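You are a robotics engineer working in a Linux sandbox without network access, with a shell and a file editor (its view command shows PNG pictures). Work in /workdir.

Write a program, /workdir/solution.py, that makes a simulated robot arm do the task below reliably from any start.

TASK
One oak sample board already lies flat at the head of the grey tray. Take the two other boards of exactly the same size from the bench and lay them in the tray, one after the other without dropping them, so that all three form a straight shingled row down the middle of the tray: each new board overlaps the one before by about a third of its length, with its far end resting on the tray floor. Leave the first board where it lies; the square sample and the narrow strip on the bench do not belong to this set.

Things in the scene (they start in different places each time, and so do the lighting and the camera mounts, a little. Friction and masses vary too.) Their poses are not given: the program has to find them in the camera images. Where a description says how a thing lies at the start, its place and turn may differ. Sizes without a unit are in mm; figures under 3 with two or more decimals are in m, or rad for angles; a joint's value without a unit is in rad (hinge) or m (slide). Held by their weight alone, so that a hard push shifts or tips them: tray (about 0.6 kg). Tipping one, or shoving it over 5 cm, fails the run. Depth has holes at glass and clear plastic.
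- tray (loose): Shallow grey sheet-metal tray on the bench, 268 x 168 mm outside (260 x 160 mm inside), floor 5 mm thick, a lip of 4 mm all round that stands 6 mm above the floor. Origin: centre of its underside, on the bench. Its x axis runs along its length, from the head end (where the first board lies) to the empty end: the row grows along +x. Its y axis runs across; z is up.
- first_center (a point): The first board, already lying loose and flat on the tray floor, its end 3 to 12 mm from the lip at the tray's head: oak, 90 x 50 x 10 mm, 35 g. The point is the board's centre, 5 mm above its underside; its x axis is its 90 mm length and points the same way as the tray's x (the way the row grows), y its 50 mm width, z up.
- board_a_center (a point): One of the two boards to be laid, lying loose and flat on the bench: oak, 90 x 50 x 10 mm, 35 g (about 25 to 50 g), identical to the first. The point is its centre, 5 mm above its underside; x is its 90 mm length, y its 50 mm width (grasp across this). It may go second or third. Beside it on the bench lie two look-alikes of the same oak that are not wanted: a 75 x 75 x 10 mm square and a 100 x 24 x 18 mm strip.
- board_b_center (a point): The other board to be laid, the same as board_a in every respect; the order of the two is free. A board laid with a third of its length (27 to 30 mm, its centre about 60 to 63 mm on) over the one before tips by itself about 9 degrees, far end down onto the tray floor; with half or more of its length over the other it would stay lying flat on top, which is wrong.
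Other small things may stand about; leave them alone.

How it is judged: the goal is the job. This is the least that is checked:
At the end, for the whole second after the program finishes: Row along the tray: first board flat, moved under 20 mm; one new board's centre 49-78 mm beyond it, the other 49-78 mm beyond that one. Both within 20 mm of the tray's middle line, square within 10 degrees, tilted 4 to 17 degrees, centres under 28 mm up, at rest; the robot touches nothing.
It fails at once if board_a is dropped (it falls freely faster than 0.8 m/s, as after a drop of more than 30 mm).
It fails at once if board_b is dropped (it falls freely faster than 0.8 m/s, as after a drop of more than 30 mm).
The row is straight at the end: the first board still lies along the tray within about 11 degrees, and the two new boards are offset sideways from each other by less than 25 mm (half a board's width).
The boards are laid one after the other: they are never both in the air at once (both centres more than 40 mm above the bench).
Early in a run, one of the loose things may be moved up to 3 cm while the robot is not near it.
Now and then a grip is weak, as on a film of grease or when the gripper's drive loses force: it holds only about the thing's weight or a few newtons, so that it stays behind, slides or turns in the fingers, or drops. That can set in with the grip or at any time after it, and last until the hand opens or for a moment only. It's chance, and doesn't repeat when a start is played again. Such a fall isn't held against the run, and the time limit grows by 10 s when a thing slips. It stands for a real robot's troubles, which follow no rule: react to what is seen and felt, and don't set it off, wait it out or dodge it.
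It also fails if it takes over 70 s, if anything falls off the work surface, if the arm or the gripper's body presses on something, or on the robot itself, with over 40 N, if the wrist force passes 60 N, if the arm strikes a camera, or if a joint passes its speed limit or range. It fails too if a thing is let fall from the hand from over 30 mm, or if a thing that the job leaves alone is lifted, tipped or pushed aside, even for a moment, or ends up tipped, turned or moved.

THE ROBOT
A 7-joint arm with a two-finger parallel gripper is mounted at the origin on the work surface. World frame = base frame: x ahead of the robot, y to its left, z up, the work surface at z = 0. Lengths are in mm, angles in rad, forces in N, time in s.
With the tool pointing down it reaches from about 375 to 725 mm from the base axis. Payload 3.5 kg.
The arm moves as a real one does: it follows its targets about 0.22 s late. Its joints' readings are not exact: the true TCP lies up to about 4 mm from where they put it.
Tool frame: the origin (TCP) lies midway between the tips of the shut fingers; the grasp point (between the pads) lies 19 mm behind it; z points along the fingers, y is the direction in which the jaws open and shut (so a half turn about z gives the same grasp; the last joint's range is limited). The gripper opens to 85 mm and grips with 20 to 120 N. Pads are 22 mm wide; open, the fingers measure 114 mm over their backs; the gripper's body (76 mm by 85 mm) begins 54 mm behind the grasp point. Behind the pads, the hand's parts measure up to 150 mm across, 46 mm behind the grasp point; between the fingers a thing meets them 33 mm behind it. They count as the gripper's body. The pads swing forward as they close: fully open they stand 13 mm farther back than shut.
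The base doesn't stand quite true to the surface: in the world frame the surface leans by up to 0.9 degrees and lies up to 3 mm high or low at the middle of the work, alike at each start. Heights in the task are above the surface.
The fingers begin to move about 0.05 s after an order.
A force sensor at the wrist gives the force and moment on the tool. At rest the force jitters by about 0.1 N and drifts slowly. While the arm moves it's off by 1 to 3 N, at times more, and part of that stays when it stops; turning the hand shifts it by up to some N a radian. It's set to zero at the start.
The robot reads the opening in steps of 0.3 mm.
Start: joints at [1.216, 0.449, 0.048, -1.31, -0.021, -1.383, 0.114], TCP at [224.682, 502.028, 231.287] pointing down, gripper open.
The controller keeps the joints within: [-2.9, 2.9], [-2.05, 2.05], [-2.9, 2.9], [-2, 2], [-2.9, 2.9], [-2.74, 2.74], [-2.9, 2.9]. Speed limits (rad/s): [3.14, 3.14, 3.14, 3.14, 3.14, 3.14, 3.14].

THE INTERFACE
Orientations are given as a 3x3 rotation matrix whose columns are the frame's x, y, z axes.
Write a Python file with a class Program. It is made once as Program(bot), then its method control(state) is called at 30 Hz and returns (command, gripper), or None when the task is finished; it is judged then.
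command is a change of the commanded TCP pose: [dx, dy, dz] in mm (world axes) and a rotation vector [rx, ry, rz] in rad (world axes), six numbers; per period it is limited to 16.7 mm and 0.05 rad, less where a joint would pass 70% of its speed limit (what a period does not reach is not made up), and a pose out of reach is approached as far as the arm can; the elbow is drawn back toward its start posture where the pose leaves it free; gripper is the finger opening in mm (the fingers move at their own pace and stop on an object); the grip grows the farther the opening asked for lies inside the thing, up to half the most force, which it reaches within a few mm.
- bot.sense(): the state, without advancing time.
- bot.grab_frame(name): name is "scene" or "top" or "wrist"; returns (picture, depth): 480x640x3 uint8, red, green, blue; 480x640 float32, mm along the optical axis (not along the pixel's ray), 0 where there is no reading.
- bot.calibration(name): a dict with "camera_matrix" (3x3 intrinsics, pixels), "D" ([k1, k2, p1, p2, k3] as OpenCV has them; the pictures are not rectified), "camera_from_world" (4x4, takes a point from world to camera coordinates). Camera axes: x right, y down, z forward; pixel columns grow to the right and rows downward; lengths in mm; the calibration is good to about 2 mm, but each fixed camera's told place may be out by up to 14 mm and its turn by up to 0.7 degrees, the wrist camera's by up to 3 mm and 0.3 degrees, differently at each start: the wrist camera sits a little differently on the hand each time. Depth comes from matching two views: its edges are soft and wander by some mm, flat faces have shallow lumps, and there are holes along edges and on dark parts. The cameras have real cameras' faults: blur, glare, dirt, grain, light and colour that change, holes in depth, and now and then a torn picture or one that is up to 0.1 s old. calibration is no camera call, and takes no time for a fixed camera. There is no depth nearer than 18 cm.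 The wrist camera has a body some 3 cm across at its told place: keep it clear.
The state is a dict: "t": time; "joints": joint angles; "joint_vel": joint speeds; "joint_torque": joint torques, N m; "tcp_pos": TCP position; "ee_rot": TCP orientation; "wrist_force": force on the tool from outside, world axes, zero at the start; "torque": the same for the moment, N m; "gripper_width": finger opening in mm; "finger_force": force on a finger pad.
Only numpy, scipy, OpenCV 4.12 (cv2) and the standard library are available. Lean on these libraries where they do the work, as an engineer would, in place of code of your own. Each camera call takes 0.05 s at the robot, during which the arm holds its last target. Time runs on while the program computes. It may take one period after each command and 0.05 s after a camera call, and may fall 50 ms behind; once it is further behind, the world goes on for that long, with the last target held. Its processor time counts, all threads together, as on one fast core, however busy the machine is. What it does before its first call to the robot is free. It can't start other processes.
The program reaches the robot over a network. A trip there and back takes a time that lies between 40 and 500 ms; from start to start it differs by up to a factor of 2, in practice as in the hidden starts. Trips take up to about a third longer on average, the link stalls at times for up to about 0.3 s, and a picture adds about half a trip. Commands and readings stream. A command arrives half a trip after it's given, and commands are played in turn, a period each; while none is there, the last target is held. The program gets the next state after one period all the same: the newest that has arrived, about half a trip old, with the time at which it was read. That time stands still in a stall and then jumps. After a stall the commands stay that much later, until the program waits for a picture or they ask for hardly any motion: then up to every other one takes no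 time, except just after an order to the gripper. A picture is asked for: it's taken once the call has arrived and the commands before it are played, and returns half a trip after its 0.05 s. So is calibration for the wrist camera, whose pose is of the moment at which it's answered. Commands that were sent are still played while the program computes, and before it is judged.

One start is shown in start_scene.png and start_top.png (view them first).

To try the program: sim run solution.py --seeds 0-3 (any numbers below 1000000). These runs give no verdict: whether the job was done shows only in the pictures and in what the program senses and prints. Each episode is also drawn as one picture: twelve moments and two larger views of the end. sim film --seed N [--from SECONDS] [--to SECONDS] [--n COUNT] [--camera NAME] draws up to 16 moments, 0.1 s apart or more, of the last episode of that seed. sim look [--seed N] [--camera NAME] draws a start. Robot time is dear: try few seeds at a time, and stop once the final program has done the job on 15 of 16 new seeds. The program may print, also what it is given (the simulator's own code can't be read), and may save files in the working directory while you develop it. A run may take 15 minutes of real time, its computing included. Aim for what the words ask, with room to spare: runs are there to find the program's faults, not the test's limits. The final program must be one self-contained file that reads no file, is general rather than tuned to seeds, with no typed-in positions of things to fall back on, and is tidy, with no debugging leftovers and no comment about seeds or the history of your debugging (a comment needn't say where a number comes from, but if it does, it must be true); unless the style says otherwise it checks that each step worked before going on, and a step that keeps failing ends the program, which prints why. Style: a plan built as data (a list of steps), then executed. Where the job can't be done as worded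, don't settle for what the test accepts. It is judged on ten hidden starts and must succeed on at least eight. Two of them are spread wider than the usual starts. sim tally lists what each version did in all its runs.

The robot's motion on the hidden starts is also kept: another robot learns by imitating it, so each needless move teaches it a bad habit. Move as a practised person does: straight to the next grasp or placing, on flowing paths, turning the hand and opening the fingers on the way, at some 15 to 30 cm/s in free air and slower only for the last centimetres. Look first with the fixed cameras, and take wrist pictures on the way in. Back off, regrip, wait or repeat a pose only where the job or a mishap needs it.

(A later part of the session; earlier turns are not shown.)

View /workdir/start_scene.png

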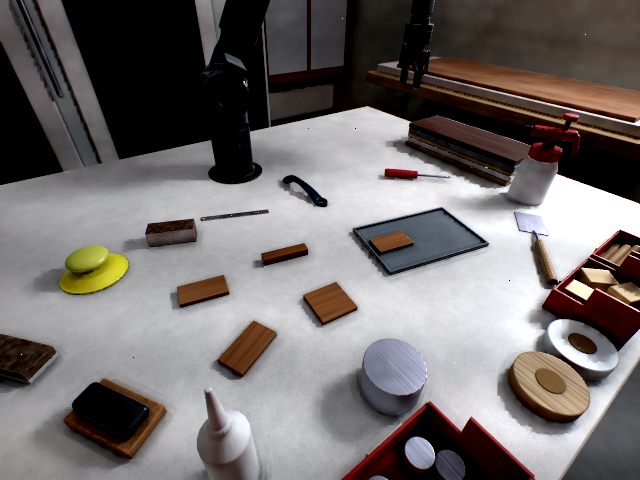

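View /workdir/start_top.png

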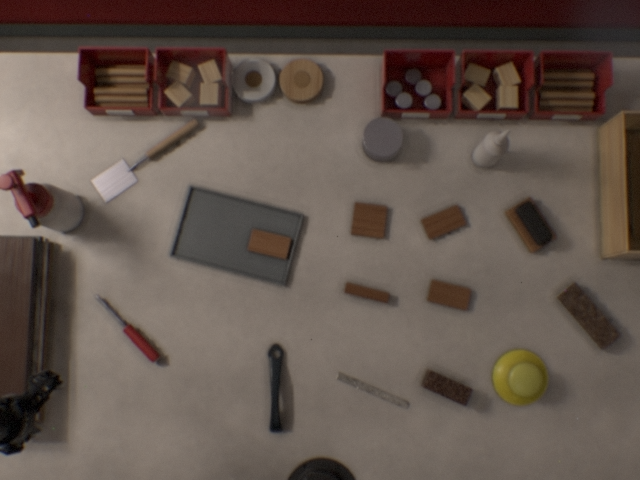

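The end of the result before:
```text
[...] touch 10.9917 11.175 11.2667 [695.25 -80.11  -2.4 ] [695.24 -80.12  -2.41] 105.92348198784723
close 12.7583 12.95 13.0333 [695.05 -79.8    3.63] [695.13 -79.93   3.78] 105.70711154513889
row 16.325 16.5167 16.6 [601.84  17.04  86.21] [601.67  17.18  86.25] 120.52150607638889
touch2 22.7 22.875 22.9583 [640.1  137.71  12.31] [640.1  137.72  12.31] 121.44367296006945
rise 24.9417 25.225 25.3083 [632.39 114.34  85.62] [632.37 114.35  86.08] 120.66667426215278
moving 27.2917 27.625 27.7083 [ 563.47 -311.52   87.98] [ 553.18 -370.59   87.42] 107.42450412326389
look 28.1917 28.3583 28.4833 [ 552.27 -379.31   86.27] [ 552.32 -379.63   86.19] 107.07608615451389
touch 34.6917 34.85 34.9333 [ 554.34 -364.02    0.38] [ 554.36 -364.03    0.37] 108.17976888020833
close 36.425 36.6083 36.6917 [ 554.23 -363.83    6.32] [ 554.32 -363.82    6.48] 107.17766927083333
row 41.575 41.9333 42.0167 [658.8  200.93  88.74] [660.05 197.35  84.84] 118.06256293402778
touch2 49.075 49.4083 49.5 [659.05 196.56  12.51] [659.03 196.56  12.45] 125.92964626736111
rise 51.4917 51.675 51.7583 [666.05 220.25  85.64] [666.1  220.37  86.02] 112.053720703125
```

View /workdir/dev/e1.png

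View /workdir/dev/e0.png

```bash
cd /workdir; cat > dev/t3.py <<'E'
import pickle,glob,sys,numpy as np,cv2
from scipy.spatial.transform import Rotation as Ro
np.set_printoptions(suppress=True,precision=2,linewidth=170)
for j,f in enumerate(sorted(glob.glob('dev/e1_*.pkl'))):
    log,pics=pickle.load(open(f,'rb'));last=None
    for i,(tag,st,p,g) in enumerate(log):
        if i+1==len(log) or log[i+1][0]!=tag: print(tag,'%.2f'%st['t'],p,st['tcp_pos']-p,st['wrist_force'],g,'%.1f %.1f'%(st['gripper_width'],st['finger_force']),st['joints'],np.degrees(st['ee_rot'][:2,2]))
        if tag[:5]=='touch' and 1<st['wrist_force'][2]<5 and abs(p[2]-st['tcp_pos'][2])<4:print('   ',st['tcp_pos'][2],st['wrist_force'][2])
    for tag,fr,c,a,b,e in pics[1:]:
        T=np.eye(4);T[:3,:3]=e['ee_rot'];T[:3,3]=e['tcp_pos']
        print(tag,(np.linalg.inv(T)@np.linalg.inv(c['camera_from_world']))[:3,3])
E
python3 dev/t3.py
```

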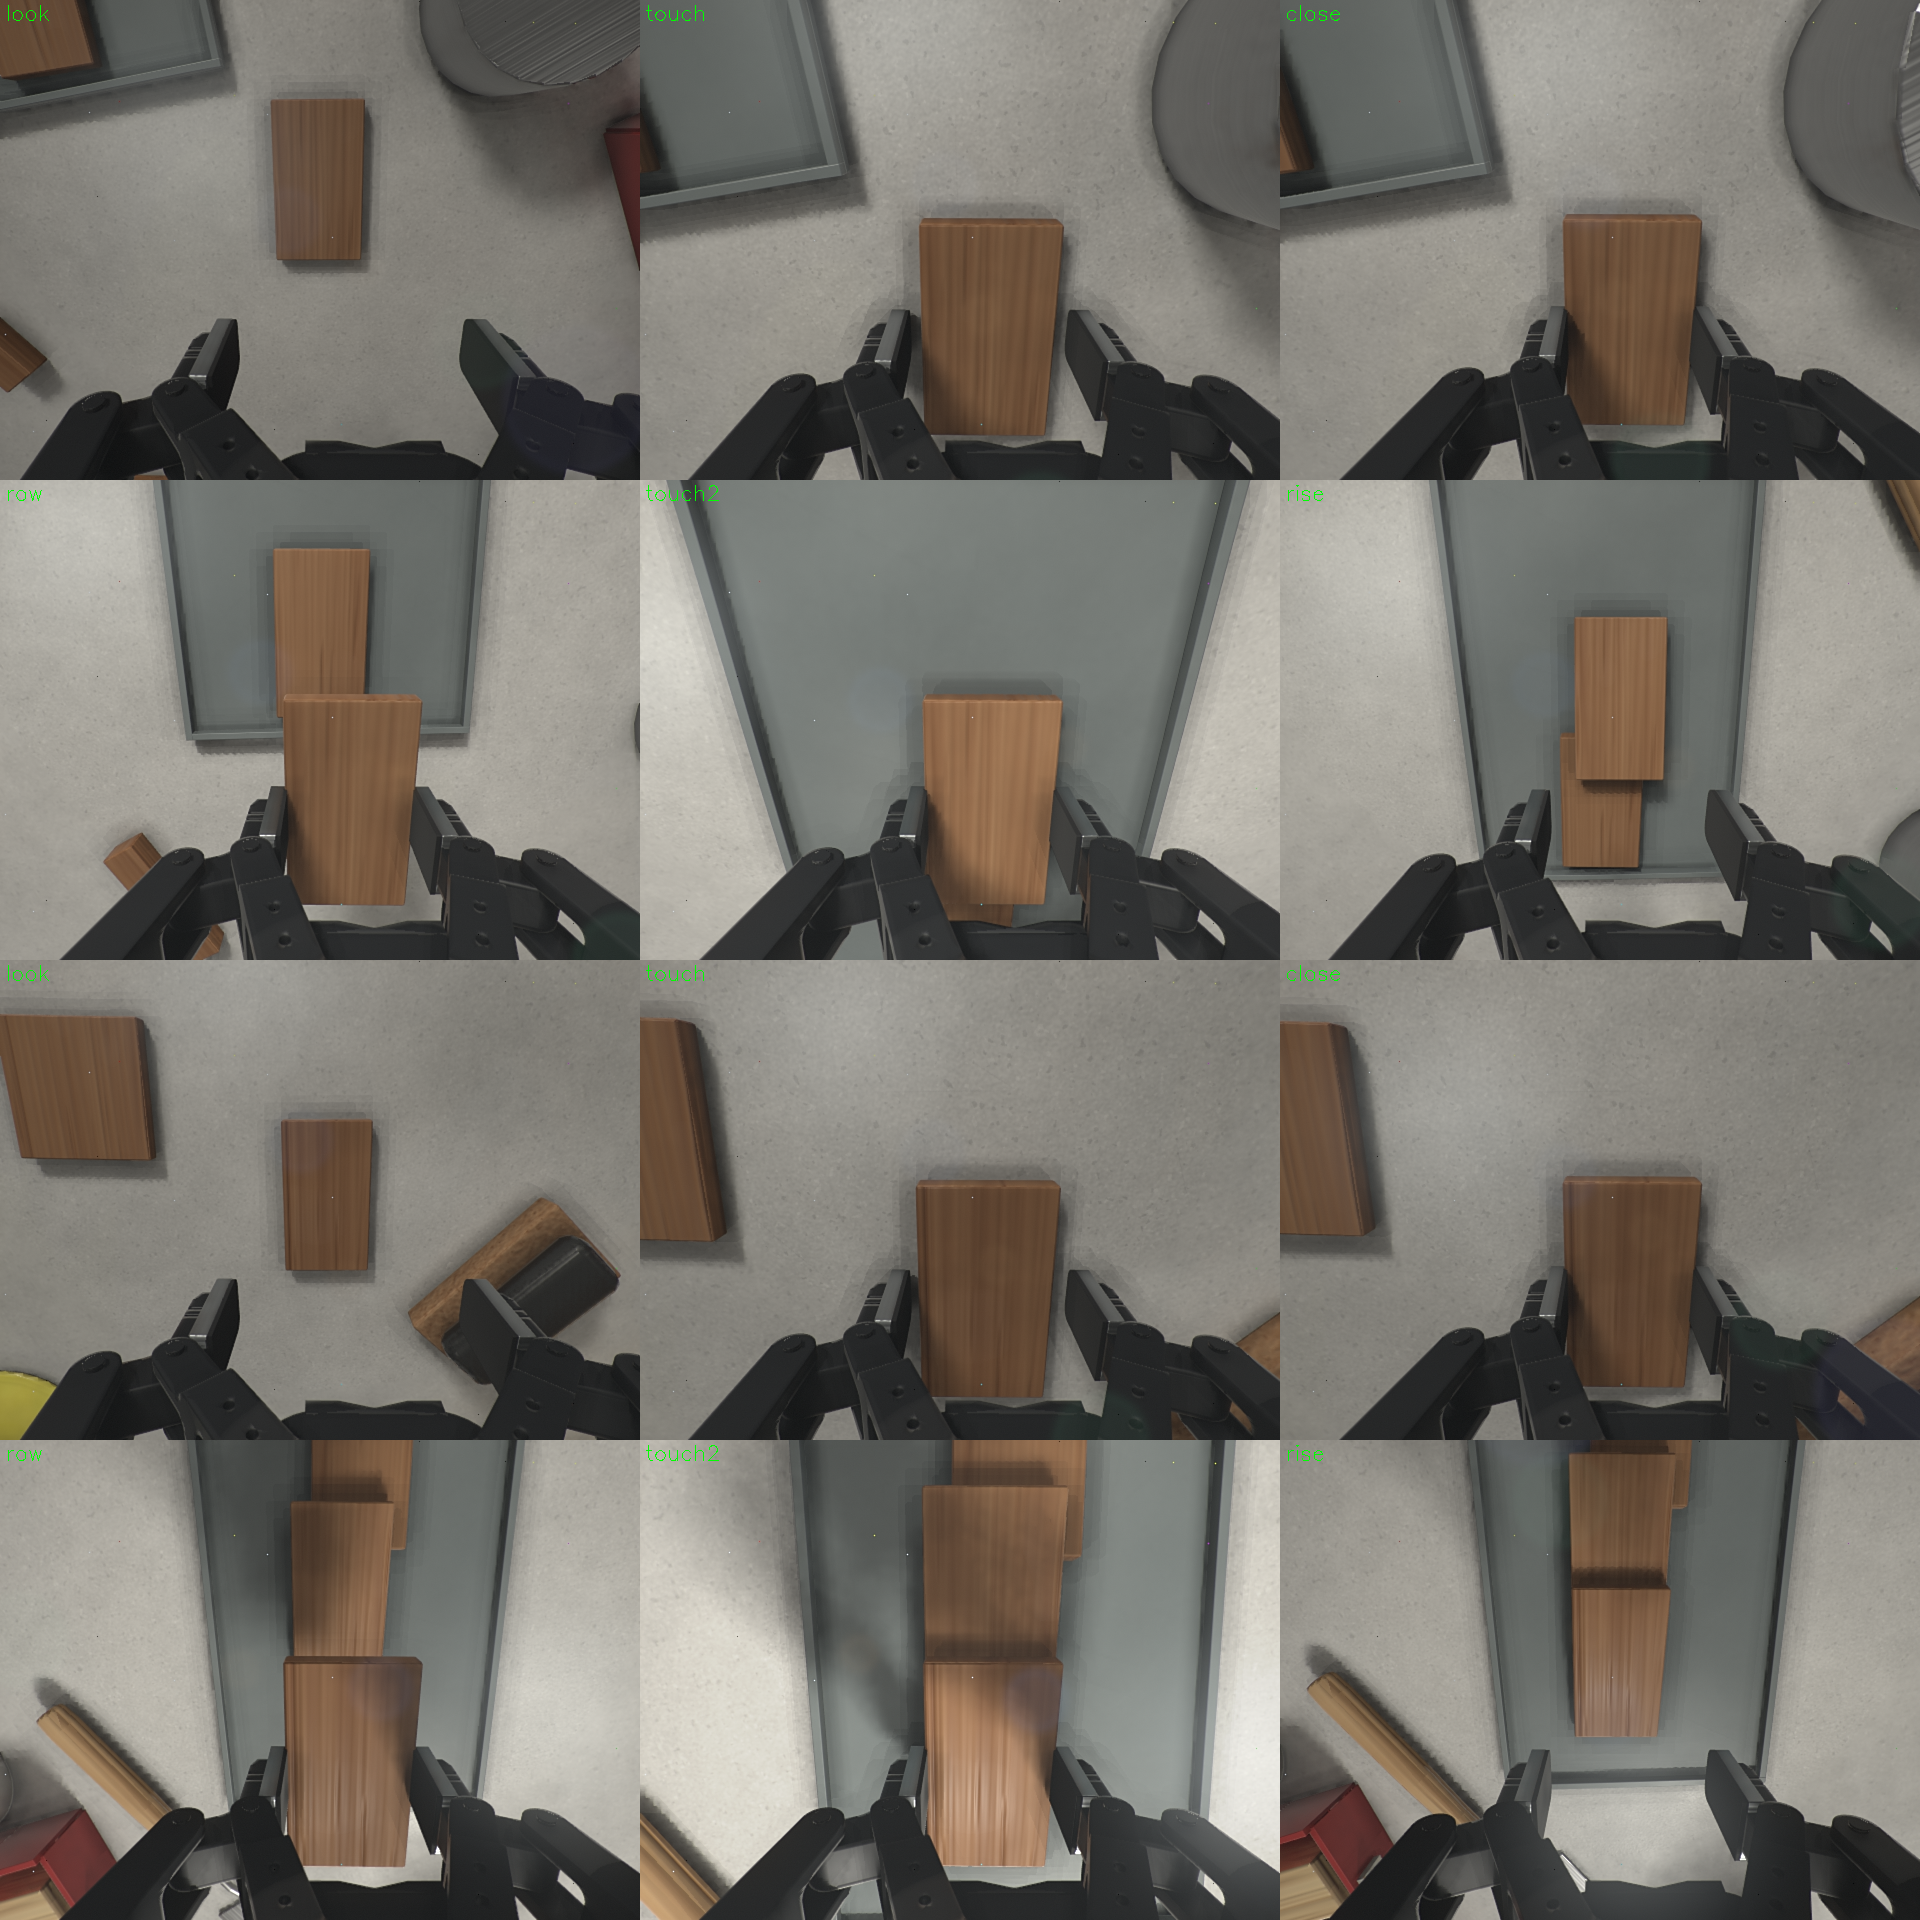

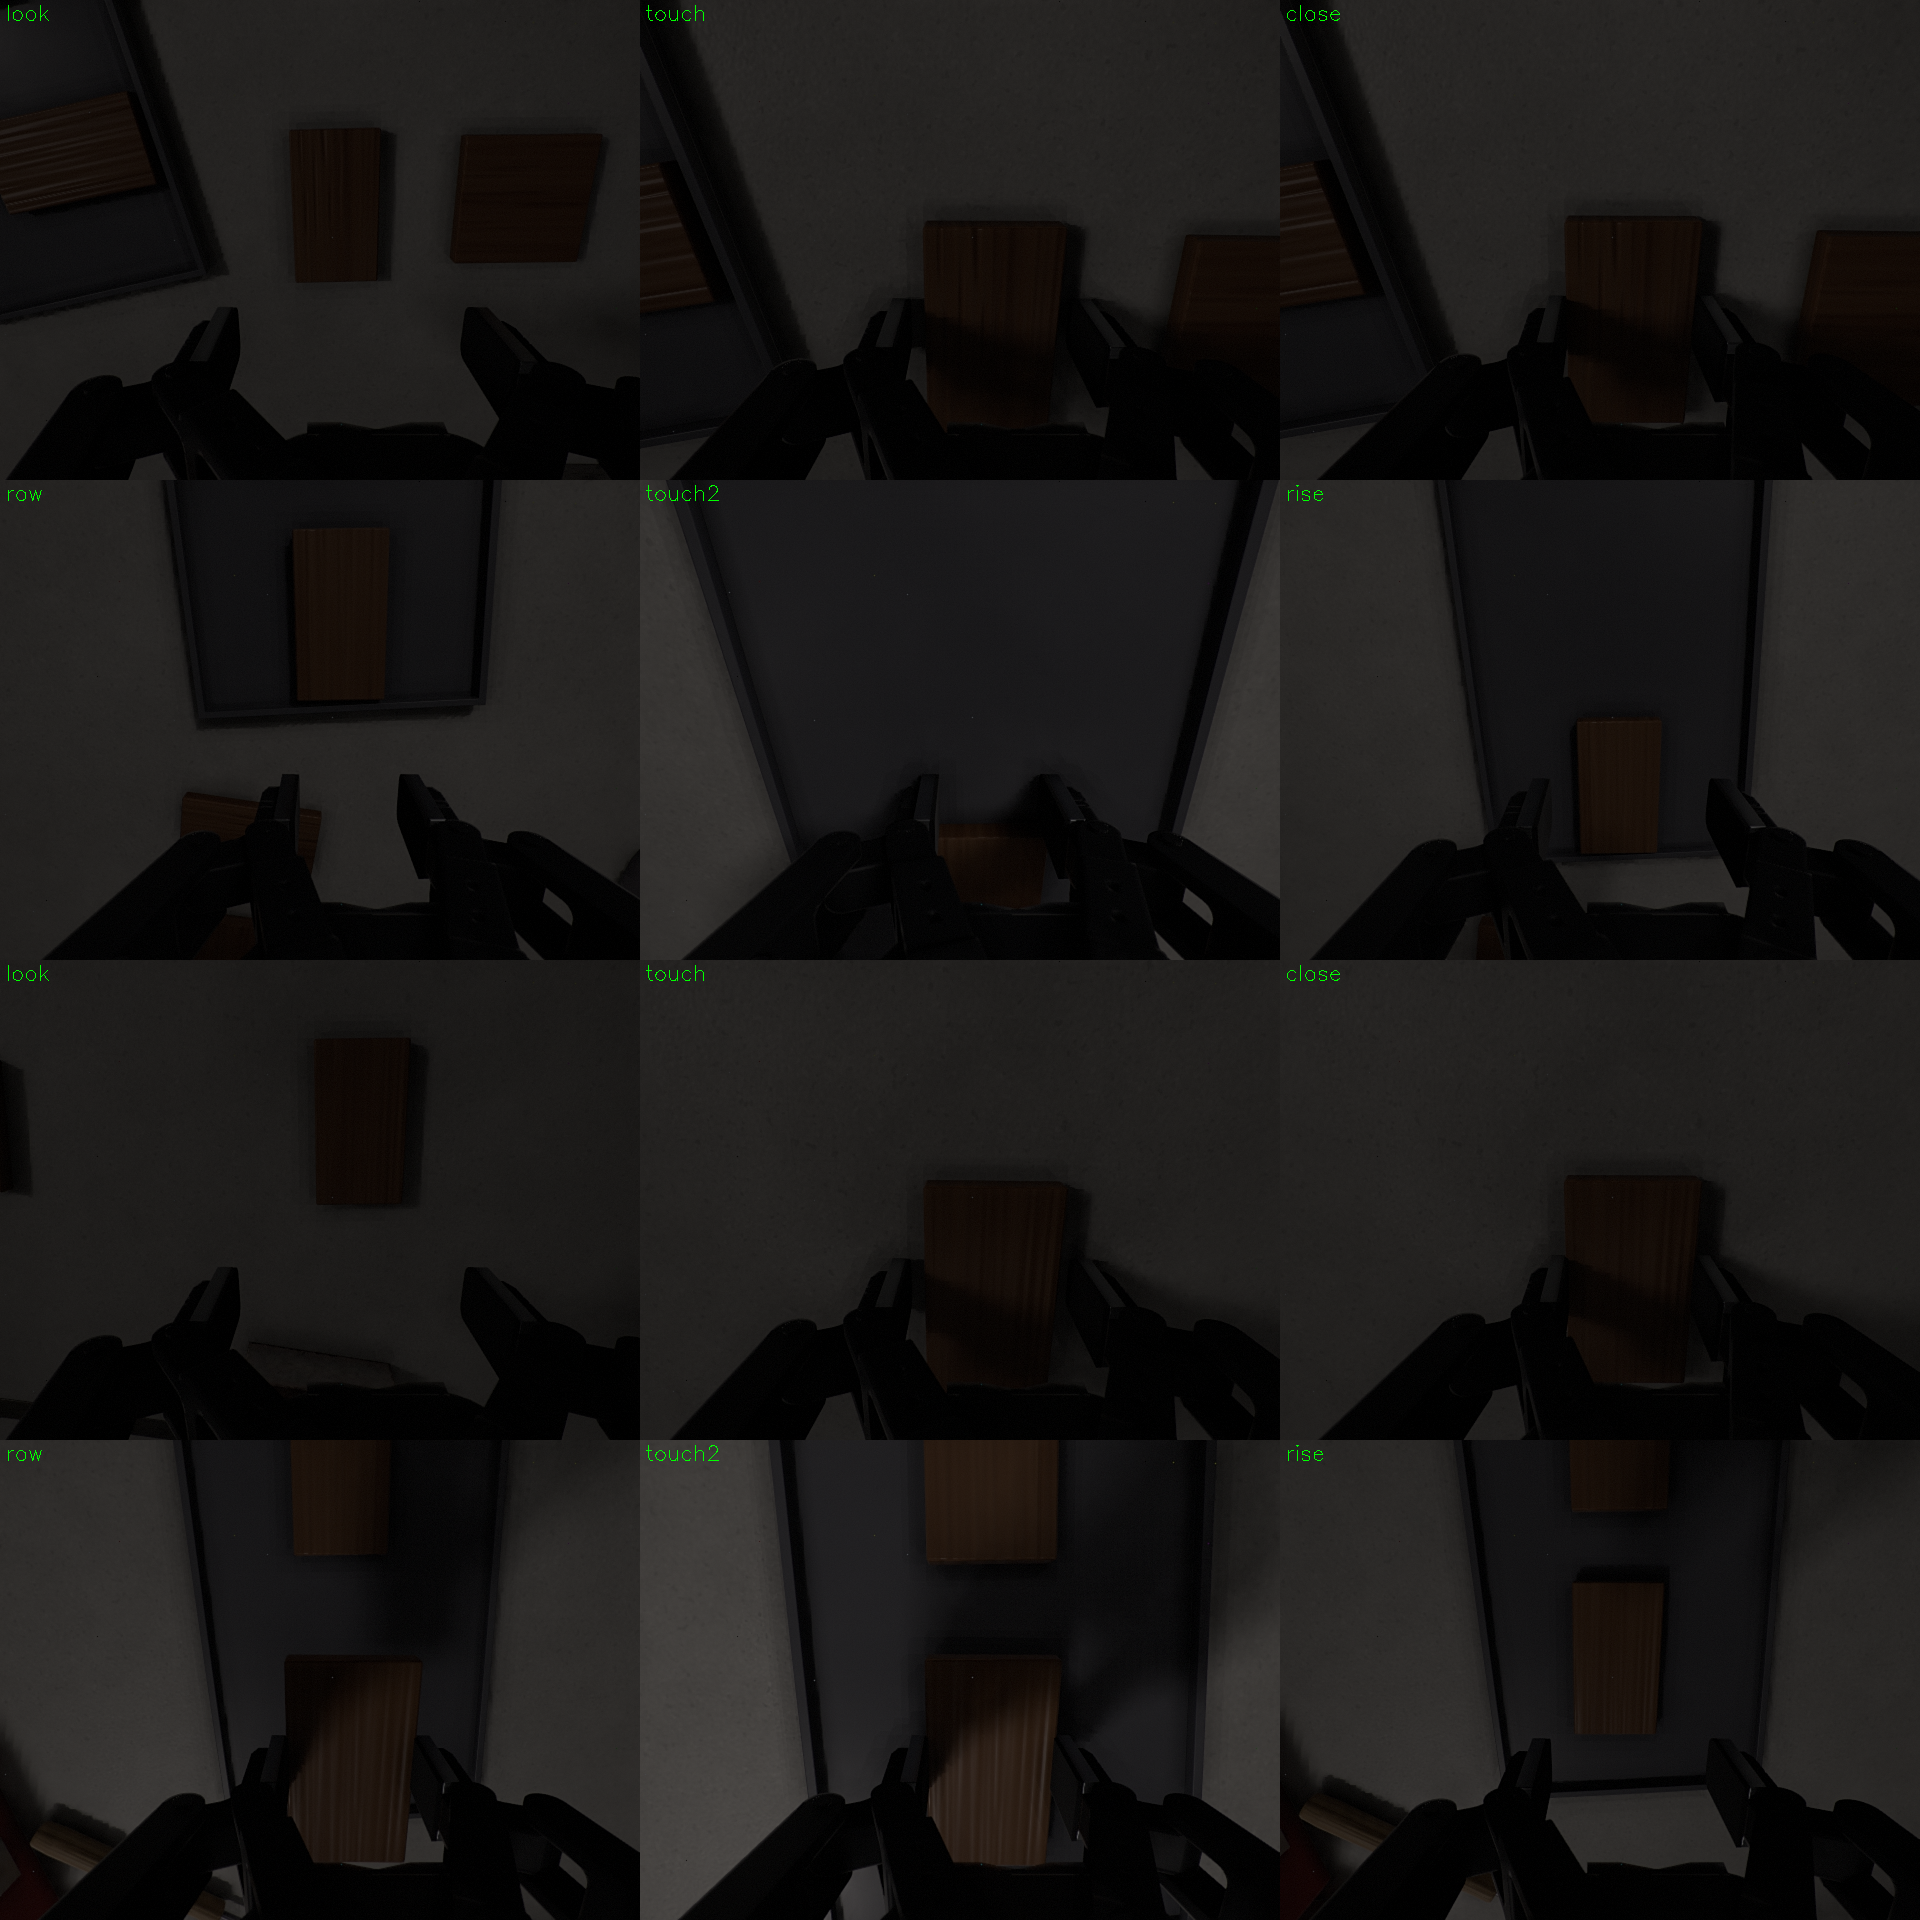

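```text
go 4.00 [475.96  12.81  85.  ] [-9.08 16.76  7.4 ] [ 1.96 -0.31 -0.17] 85 85.0 0.0 [ 0.44  0.51 -0.34 -1.7   0.19 -0.97  0.34] [ 0.05 -0.31]
moving 4.79 [475.96  12.81  85.  ] [2.43 0.54 0.73] [ 1.21 -0.7  -0.07] 85 85.0 0.0 [ 0.36  0.52 -0.3  -1.69  0.17 -0.96  0.38] [ 0.05 -0.32]
down 6.22 [506.19   2.84   6.27] [-4.29  1.91 15.13] [ 0.52 -0.53 -0.05] 62 62.1 0.0 [ 0.25  0.63 -0.18 -1.69  0.13 -0.83  0.36] [-0.   -0.31]
    -3.819805303582866 2.0522624287185054
    -3.8265186961861932 2.0725417974572666
    -3.838252159631048 2.7829760472439844
    -3.859781650568085 4.22032504230526
touch 10.78 [506.19   2.84  -6.93] [1.44 0.23 2.88] [ 0.1  0.5 18.4] 62 62.1 9.2 [ 0.16  0.65 -0.07 -1.71  0.05 -0.78  0.42] [-0.03 -0.36]
up 11.82 [506.19   2.84   0.93] [ 0.78  0.14 -1.03] [ 0.51 -0.72  0.24] 62 62.1 0.0 [ 0.16  0.64 -0.06 -1.72  0.04 -0.78  0.43] [-0.06 -0.31]
close 12.62 [506.19   2.84   0.93] [1.48 0.25 1.25] [ 1.05 -0.68 -0.13] 40 49.8 2.2 [ 0.15  0.64 -0.05 -1.72  0.04 -0.79  0.43] [ 0.02 -0.29]
lift 13.62 [506.19   2.84  85.  ] [  1.84   0.58 -30.76] [ 0.8  -0.1  -0.61] 40 40.0 0.0 [ 0.15  0.55 -0.05 -1.68  0.03 -0.9   0.44] [ 0.09 -0.22]
carry 16.14 [573.18  65.32  85.  ] [ 1.68 -1.31  2.36] [-0.14 -0.32  0.1 ] 40 40.0 0.0 [ 0.03  0.59  0.27 -1.5  -0.17 -1.07 -1.04] [0.4 0. ]
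place 18.45 [597.74 189.42  19.23] [ 2.67 -0.7  13.19] [ 0.39 -0.48 -0.08] 40 40.0 0.0 [ 0.37  0.85  0.15 -1.22 -0.26 -1.19 -0.79] [-1.48 -9.05]
    4.6147678362140585 1.6071643499485428
    4.583940108945392 2.3461534553058936
    4.540377360182014 3.1563046975345053
    4.532211929821259 3.4344325362830004
    4.495141460619207 4.5177437932195
touch2 24.26 [597.74 189.42   1.59] [1.51 0.24 2.78] [-0.56  0.43  8.67] 40 40.0 4.4 [ 0.43  0.9   0.06 -1.21 -0.19 -1.14 -0.82] [-1.54 -9.17]
open 24.96 [597.74 189.42   1.59] [2.37 0.72 1.3 ] [ 0.3  -0.02 -0.23] 62 62.1 0.0 [ 0.43  0.9   0.05 -1.21 -0.19 -1.13 -0.82] [-1.42 -9.01]
rise 26.48 [592.88 164.89  85.  ] [1.43 0.61 0.65] [ 0.26 -0.09 -0.22] 62 62.1 0.0 [ 0.31  0.71  0.09 -1.29 -0.06 -1.14 -0.98] [0.26 0.06]
go 28.68 [ 360.05 -311.96   85.  ] [37.27 71.36  1.98] [-0.74 -1.62 -0.76] 85 85.0 0.0 [-0.18  0.5  -0.33 -1.73  0.19 -0.94 -0.61] [ 0.32 -0.23]
moving 29.54 [ 360.05 -311.96   85.  ] [2.18 0.2  0.69] [ 1.12 -0.69 -0.23] 85 85.0 0.0 [-0.36  0.53 -0.33 -1.69  0.19 -0.96 -0.54] [ 0.03 -0.26]
down 30.95 [ 412.79 -335.06    9.04] [-7.83  4.06 15.42] [ 0.59 -0.65 -0.08] 62 62.1 0.0 [-0.45  0.66 -0.18 -1.62  0.14 -0.86 -0.5 ] [ 0.17 -0.37]
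    -0.14022095771035192 1.9958654020761388
    -0.15832666095681042 2.7955997536019677
    -0.170647283347352 3.8430249249406527
touch 35.46 [ 412.79 -335.06   -3.92] [1.6  0.04 3.49] [-0.74  2.51 17.77] 62 62.1 8.9 [-0.54  0.68 -0.05 -1.64  0.03 -0.82 -0.41] [-0.05 -0.41]
up 36.48 [ 412.79 -335.06    4.55] [ 1.01  0.69 -0.85] [ 1.29 -0.37 -0.14] 62 62.1 0.0 [-0.55  0.67 -0.04 -1.64  0.03 -0.83 -0.41] [ 0.03 -0.23]
close 37.19 [ 412.79 -335.06    4.55] [1.35 0.37 1.24] [ 0.72 -0.58 -0.3 ] 40 47.9 61.8 [-0.55  0.67 -0.03 -1.64  0.03 -0.83 -0.4 ] [ 0.05 -0.24]
lift 40.11 [505.26 -72.82  85.  ] [ -7.42 -27.24   3.03] [ 2.67 -1.03 -0.28] 40 47.9 61.7 [-0.    0.52 -0.12 -1.64  0.07 -0.99  0.74] [ 0.1  -0.26]
carry 42.60 [610.36 253.18  85.  ] [ 1.18 -0.03  1.4 ] [ 0.27 -1.11 -0.27] 40 47.9 61.7 [ 0.49  0.85 -0.03 -1.04  0.02 -1.26  2.22] [-0.27 -0.1 ]
place 44.82 [609.68 249.75  22.85] [ 1.54  0.72 11.86] [ 1.25 -1.42 -0.17] 40 47.9 61.7 [ 0.52  0.97  0.03 -0.98 -0.15 -1.31  2.34] [-2.07 -9.27]
    13.057838746197751 1.0637022666162113
    12.99851218688762 1.28708101863629
    12.911045045878794 1.434679861865722
    12.801400582447771 1.7010664031655962
    12.740346853251278 2.42035699735367
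    12.666209141360635 2.344569082529757
    12.534639162279499 2.8888372859946516
    12.441200952754423 3.1484482949341626
    12.369969113289317 3.4880803582375086
    12.274053261028206 3.8665653114707528
    12.157620026627812 4.304664313930196
    12.050370068149435 4.625541334886659
    11.983960372373568 4.76394477402078
touch2 49.46 [609.68 249.75   9.41] [ 1.71 -0.03  2.07] [-0.5  -2.11  6.83] 40 47.9 62.5 [ 0.49  0.98  0.08 -1.02 -0.2  -1.27  2.38] [-2.07 -9.31]
open 50.19 [609.68 249.75   9.41] [1.25 0.34 0.64] [ 0.46 -1.2   0.24] 62 62.1 0.0 [ 0.49  0.98  0.08 -1.02 -0.2  -1.26  2.38] [-2.13 -9.27]
rise 51.70 [614.53 274.27  85.  ] [ 0.85 -0.06  0.23] [ 0.62 -1.33  0.07] 62 62.1 0.0 [ 0.43  0.85  0.14 -1.03 -0.11 -1.28  2.32] [-0.37 -0.18]
 [  77.33  -13.05 -142.86]
moving [  77.33  -13.05 -142.86]
look [  77.33  -13.05 -142.87]
touch [  77.33  -13.05 -142.86]
close [  77.34  -13.05 -142.86]
row [  77.23  -13.01 -142.87]
touch2 [  77.33  -13.05 -142.87]
rise [  77.33  -13.05 -142.86]
moving [  77.33  -13.05 -142.87]
look [  77.34  -13.06 -142.85]
touch [  77.34  -13.05 -142.87]
close [  77.33  -13.05 -142.86]
row [  77.39  -13.06 -142.88]
touch2 [  77.33  -13.05 -142.86]
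rise [  77.34  -13.05 -142.86]
go 3.99 [ 682.54 -125.99   85.  ] [-12.76  14.46   7.02] [ 0.77  0.36 -0.19] 85 85.0 0.0 [-0.09  0.87  0.02 -0.98 -0.01 -1.28 -1.19] [ 0.42 -0.05]
moving 4.73 [ 682.54 -125.99   85.  ] [1.65 0.43 1.25] [0.48 0.04 0.6 ] 85 85.0 0.0 [-0.13  0.92  0.06 -0.9  -0.05 -1.32 -1.2 ] [0.31 0.02]
down 6.35 [693.77 -80.29   7.82] [-0.87 -9.46 17.85] [-0.16  1.19 -0.04] 62 62.1 0.0 [-0.09  0.97  0.09 -0.96 -0.08 -1.21 -1.14] [0.28 0.03]
    -2.2138149800660227 1.0020755933053982
    -2.2208308691660656 1.1798932085097276
    -2.2367234476157565 2.079586476133154
    -2.2557504741031154 2.9678473345407186
    -2.2667691693987573 3.2496951714574394
    -2.2849944744014437 4.166170765516995
    -2.3113678702668534 4.94138796091596
touch 10.95 [693.77 -80.29  -5.5 ] [1.48 0.18 3.11] [-1.01  0.62 10.34] 62 62.1 5.2 [-0.1   1.    0.14 -0.99 -0.13 -1.16 -1.11] [ 0.27 -0.04]
up 11.93 [693.77 -80.29   2.6 ] [ 0.15  0.21 -3.26] [ 0.25 -0.14  0.43] 62 62.1 0.0 [-0.1   1.    0.14 -0.99 -0.13 -1.16 -1.11] [0.05 0.01]
close 12.72 [693.77 -80.29   2.6 ] [1.27 0.47 0.99] [ 0.38 -0.43 -0.33] 40 47.9 62.2 [-0.1   0.99  0.14 -0.99 -0.13 -1.17 -1.11] [0.26 0.06]
lift 13.80 [693.77 -80.29  85.  ] [  1.95  -0.12 -29.84] [-0.18 -0.77 -0.17] 40 47.9 62.2 [-0.1   0.94  0.15 -0.94 -0.13 -1.26 -1.11] [ 0.34 -0.04]
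carry 16.29 [600.22  17.05  85.  ] [ 1.67 -0.05  1.21] [ 0.28 -0.16 -0.44] 40 47.9 62.3 [ 0.06  0.67  0.09 -1.35 -0.06 -1.11 -1.1 ] [0.29 0.06]
place 18.57 [638.52 137.62  20.9 ] [ 2.98 -1.17 19.47] [ 0.21  0.78 -0.79] 40 47.9 62.3 [ 0.31  0.92  0.09 -1.06 -0.21 -1.27 -0.82] [-2.45 -8.75]
    12.836799816368885 1.2380416564376255
    12.748822632253413 1.747084738282759
    12.664742250369489 1.9783338977886586
    12.589318478865351 2.5871863025896764
    12.529740186166098 2.9941746625195442
    12.476675683014339 4.04318014199055
    12.457813072985633 4.519261043844914
touch2 22.67 [638.52 137.62   9.38] [1.57 0.1  2.93] [ 0.01  0.65 10.22] 40 47.9 63.4 [ 0.32  0.95  0.08 -1.08 -0.2  -1.22 -0.82] [-2.53 -8.92]
open 23.40 [638.52 137.62   9.38] [1.35 0.41 0.81] [-0.04  0.36  0.16] 62 62.1 0.0 [ 0.32  0.95  0.08 -1.08 -0.2  -1.22 -0.82] [-2.56 -8.86]
rise 24.92 [630.95 113.79  85.  ] [1.47 0.56 0.53] [ 0.15 -0.19 -0.11] 62 62.1 0.0 [ 0.21  0.77  0.1  -1.19 -0.08 -1.19 -0.95] [0.25 0.  ]
go 27.26 [ 550.52 -379.89   85.  ] [14.42 77.14  2.98] [-0.18  0.68 -0.72] 85 85.0 0.0 [-0.44  0.77  0.05 -1.18 -0.04 -1.19 -1.54] [0.49 0.  ]
moving 28.18 [ 550.52 -379.89   85.  ] [1.75 0.61 1.28] [ 0.2  -0.05 -0.13] 85 85.0 0.0 [-0.56  0.84  0.09 -1.05 -0.06 -1.25 -1.62] [0.31 0.03]
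down 29.65 [ 552.84 -364.22   11.56] [ 1.36 -2.46 15.92] [ 0.17 -0.58  0.65] 62 62.1 0.0 [-0.55  0.88  0.09 -1.13 -0.07 -1.12 -1.61] [0.3  0.07]
    0.587215810072022 1.6007528220246239
    0.5663586896314105 2.085632029140034
    0.5520222098323452 2.6504747533387354
    0.5346909675091882 3.5885967403473202
    0.5301124728405194 3.7909752373910797
    0.5052690088712501 4.998870387476553
touch 34.66 [ 552.84 -364.22   -3.2 ] [1.49 0.2  3.58] [-1.01  1.31 12.74] 62 62.1 6.4 [-0.56  0.91  0.1  -1.16 -0.09 -1.07 -1.59] [ 0.24 -0.02]
up 35.60 [ 552.84 -364.22    5.38] [ 0.19  0.76 -3.2 ] [ 0.04 -0.43 -0.04] 62 62.1 0.0 [-0.56  0.91  0.11 -1.16 -0.09 -1.08 -1.59] [0.06 0.12]
close 36.38 [ 552.84 -364.22    5.38] [1.39 0.38 0.95] [-0.1   0.1  -0.61] 40 47.9 62.1 [-0.56  0.9   0.11 -1.16 -0.09 -1.08 -1.59] [0.27 0.04]
lift 39.05 [ 595.68 -113.3    85.  ] [ -7.01 -59.04   2.11] [-1.4  -1.75  0.14] 40 47.9 62.1 [-0.13  0.75 -0.12 -1.25  0.09 -1.15 -0.25] [ 0.19 -0.18]
carry 41.55 [658.2  199.56  85.  ] [0.58 0.83 3.96] [-0.14 -0.9  -0.08] 40 47.9 62.1 [ 0.44  0.95 -0.16 -0.86  0.14 -1.33  2.17] [-0.1   0.07]
place 43.80 [657.14 196.23  23.68] [ 1.8   1.04 20.2 ] [-0.17  0.88 -0.37] 40 47.9 62.1 [ 0.43  1.05 -0.01 -0.8  -0.11 -1.41  2.32] [-3.05 -8.95]
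touch2 49.05 [657.14 196.23   8.68] [1.9  0.34 3.83] [-0.74  1.04 10.41] 40 47.9 63.3 [ 0.38  1.06  0.11 -0.86 -0.22 -1.35  2.38] [-3.01 -9.08]
open 49.96 [657.14 196.23   8.68] [ 1.74 -0.02  1.22] [-0.67  0.31 -0.02] 62 62.1 0.0 [ 0.38  1.06  0.11 -0.86 -0.22 -1.35  2.38] [-3.09 -9.  ]
rise 51.47 [664.71 220.06  85.  ] [1.33 0.16 0.55] [-0.53  0.3   0.08] 62 62.1 0.0 [ 0.33  0.93  0.16 -0.88 -0.13 -1.35  2.33] [-0.32 -0.12]
 [  77.33  -13.05 -142.86]
moving [  77.34  -13.05 -142.87]
look [  77.34  -13.03 -142.89]
touch [  77.34  -13.05 -142.86]
close [  77.33  -13.05 -142.87]
row [  77.33  -13.05 -142.86]
touch2 [  77.33  -13.05 -142.87]
rise [  77.33  -13.05 -142.87]
moving [  77.64  -13.16 -142.9 ]
look [  77.33  -13.05 -142.86]
touch [  77.33  -13.05 -142.87]
close [  77.34  -13.05 -142.86]
row [  77.41  -13.09 -142.83]
touch2 [  77.34  -13.06 -142.86]
rise [  77.33  -13.05 -142.86]
```

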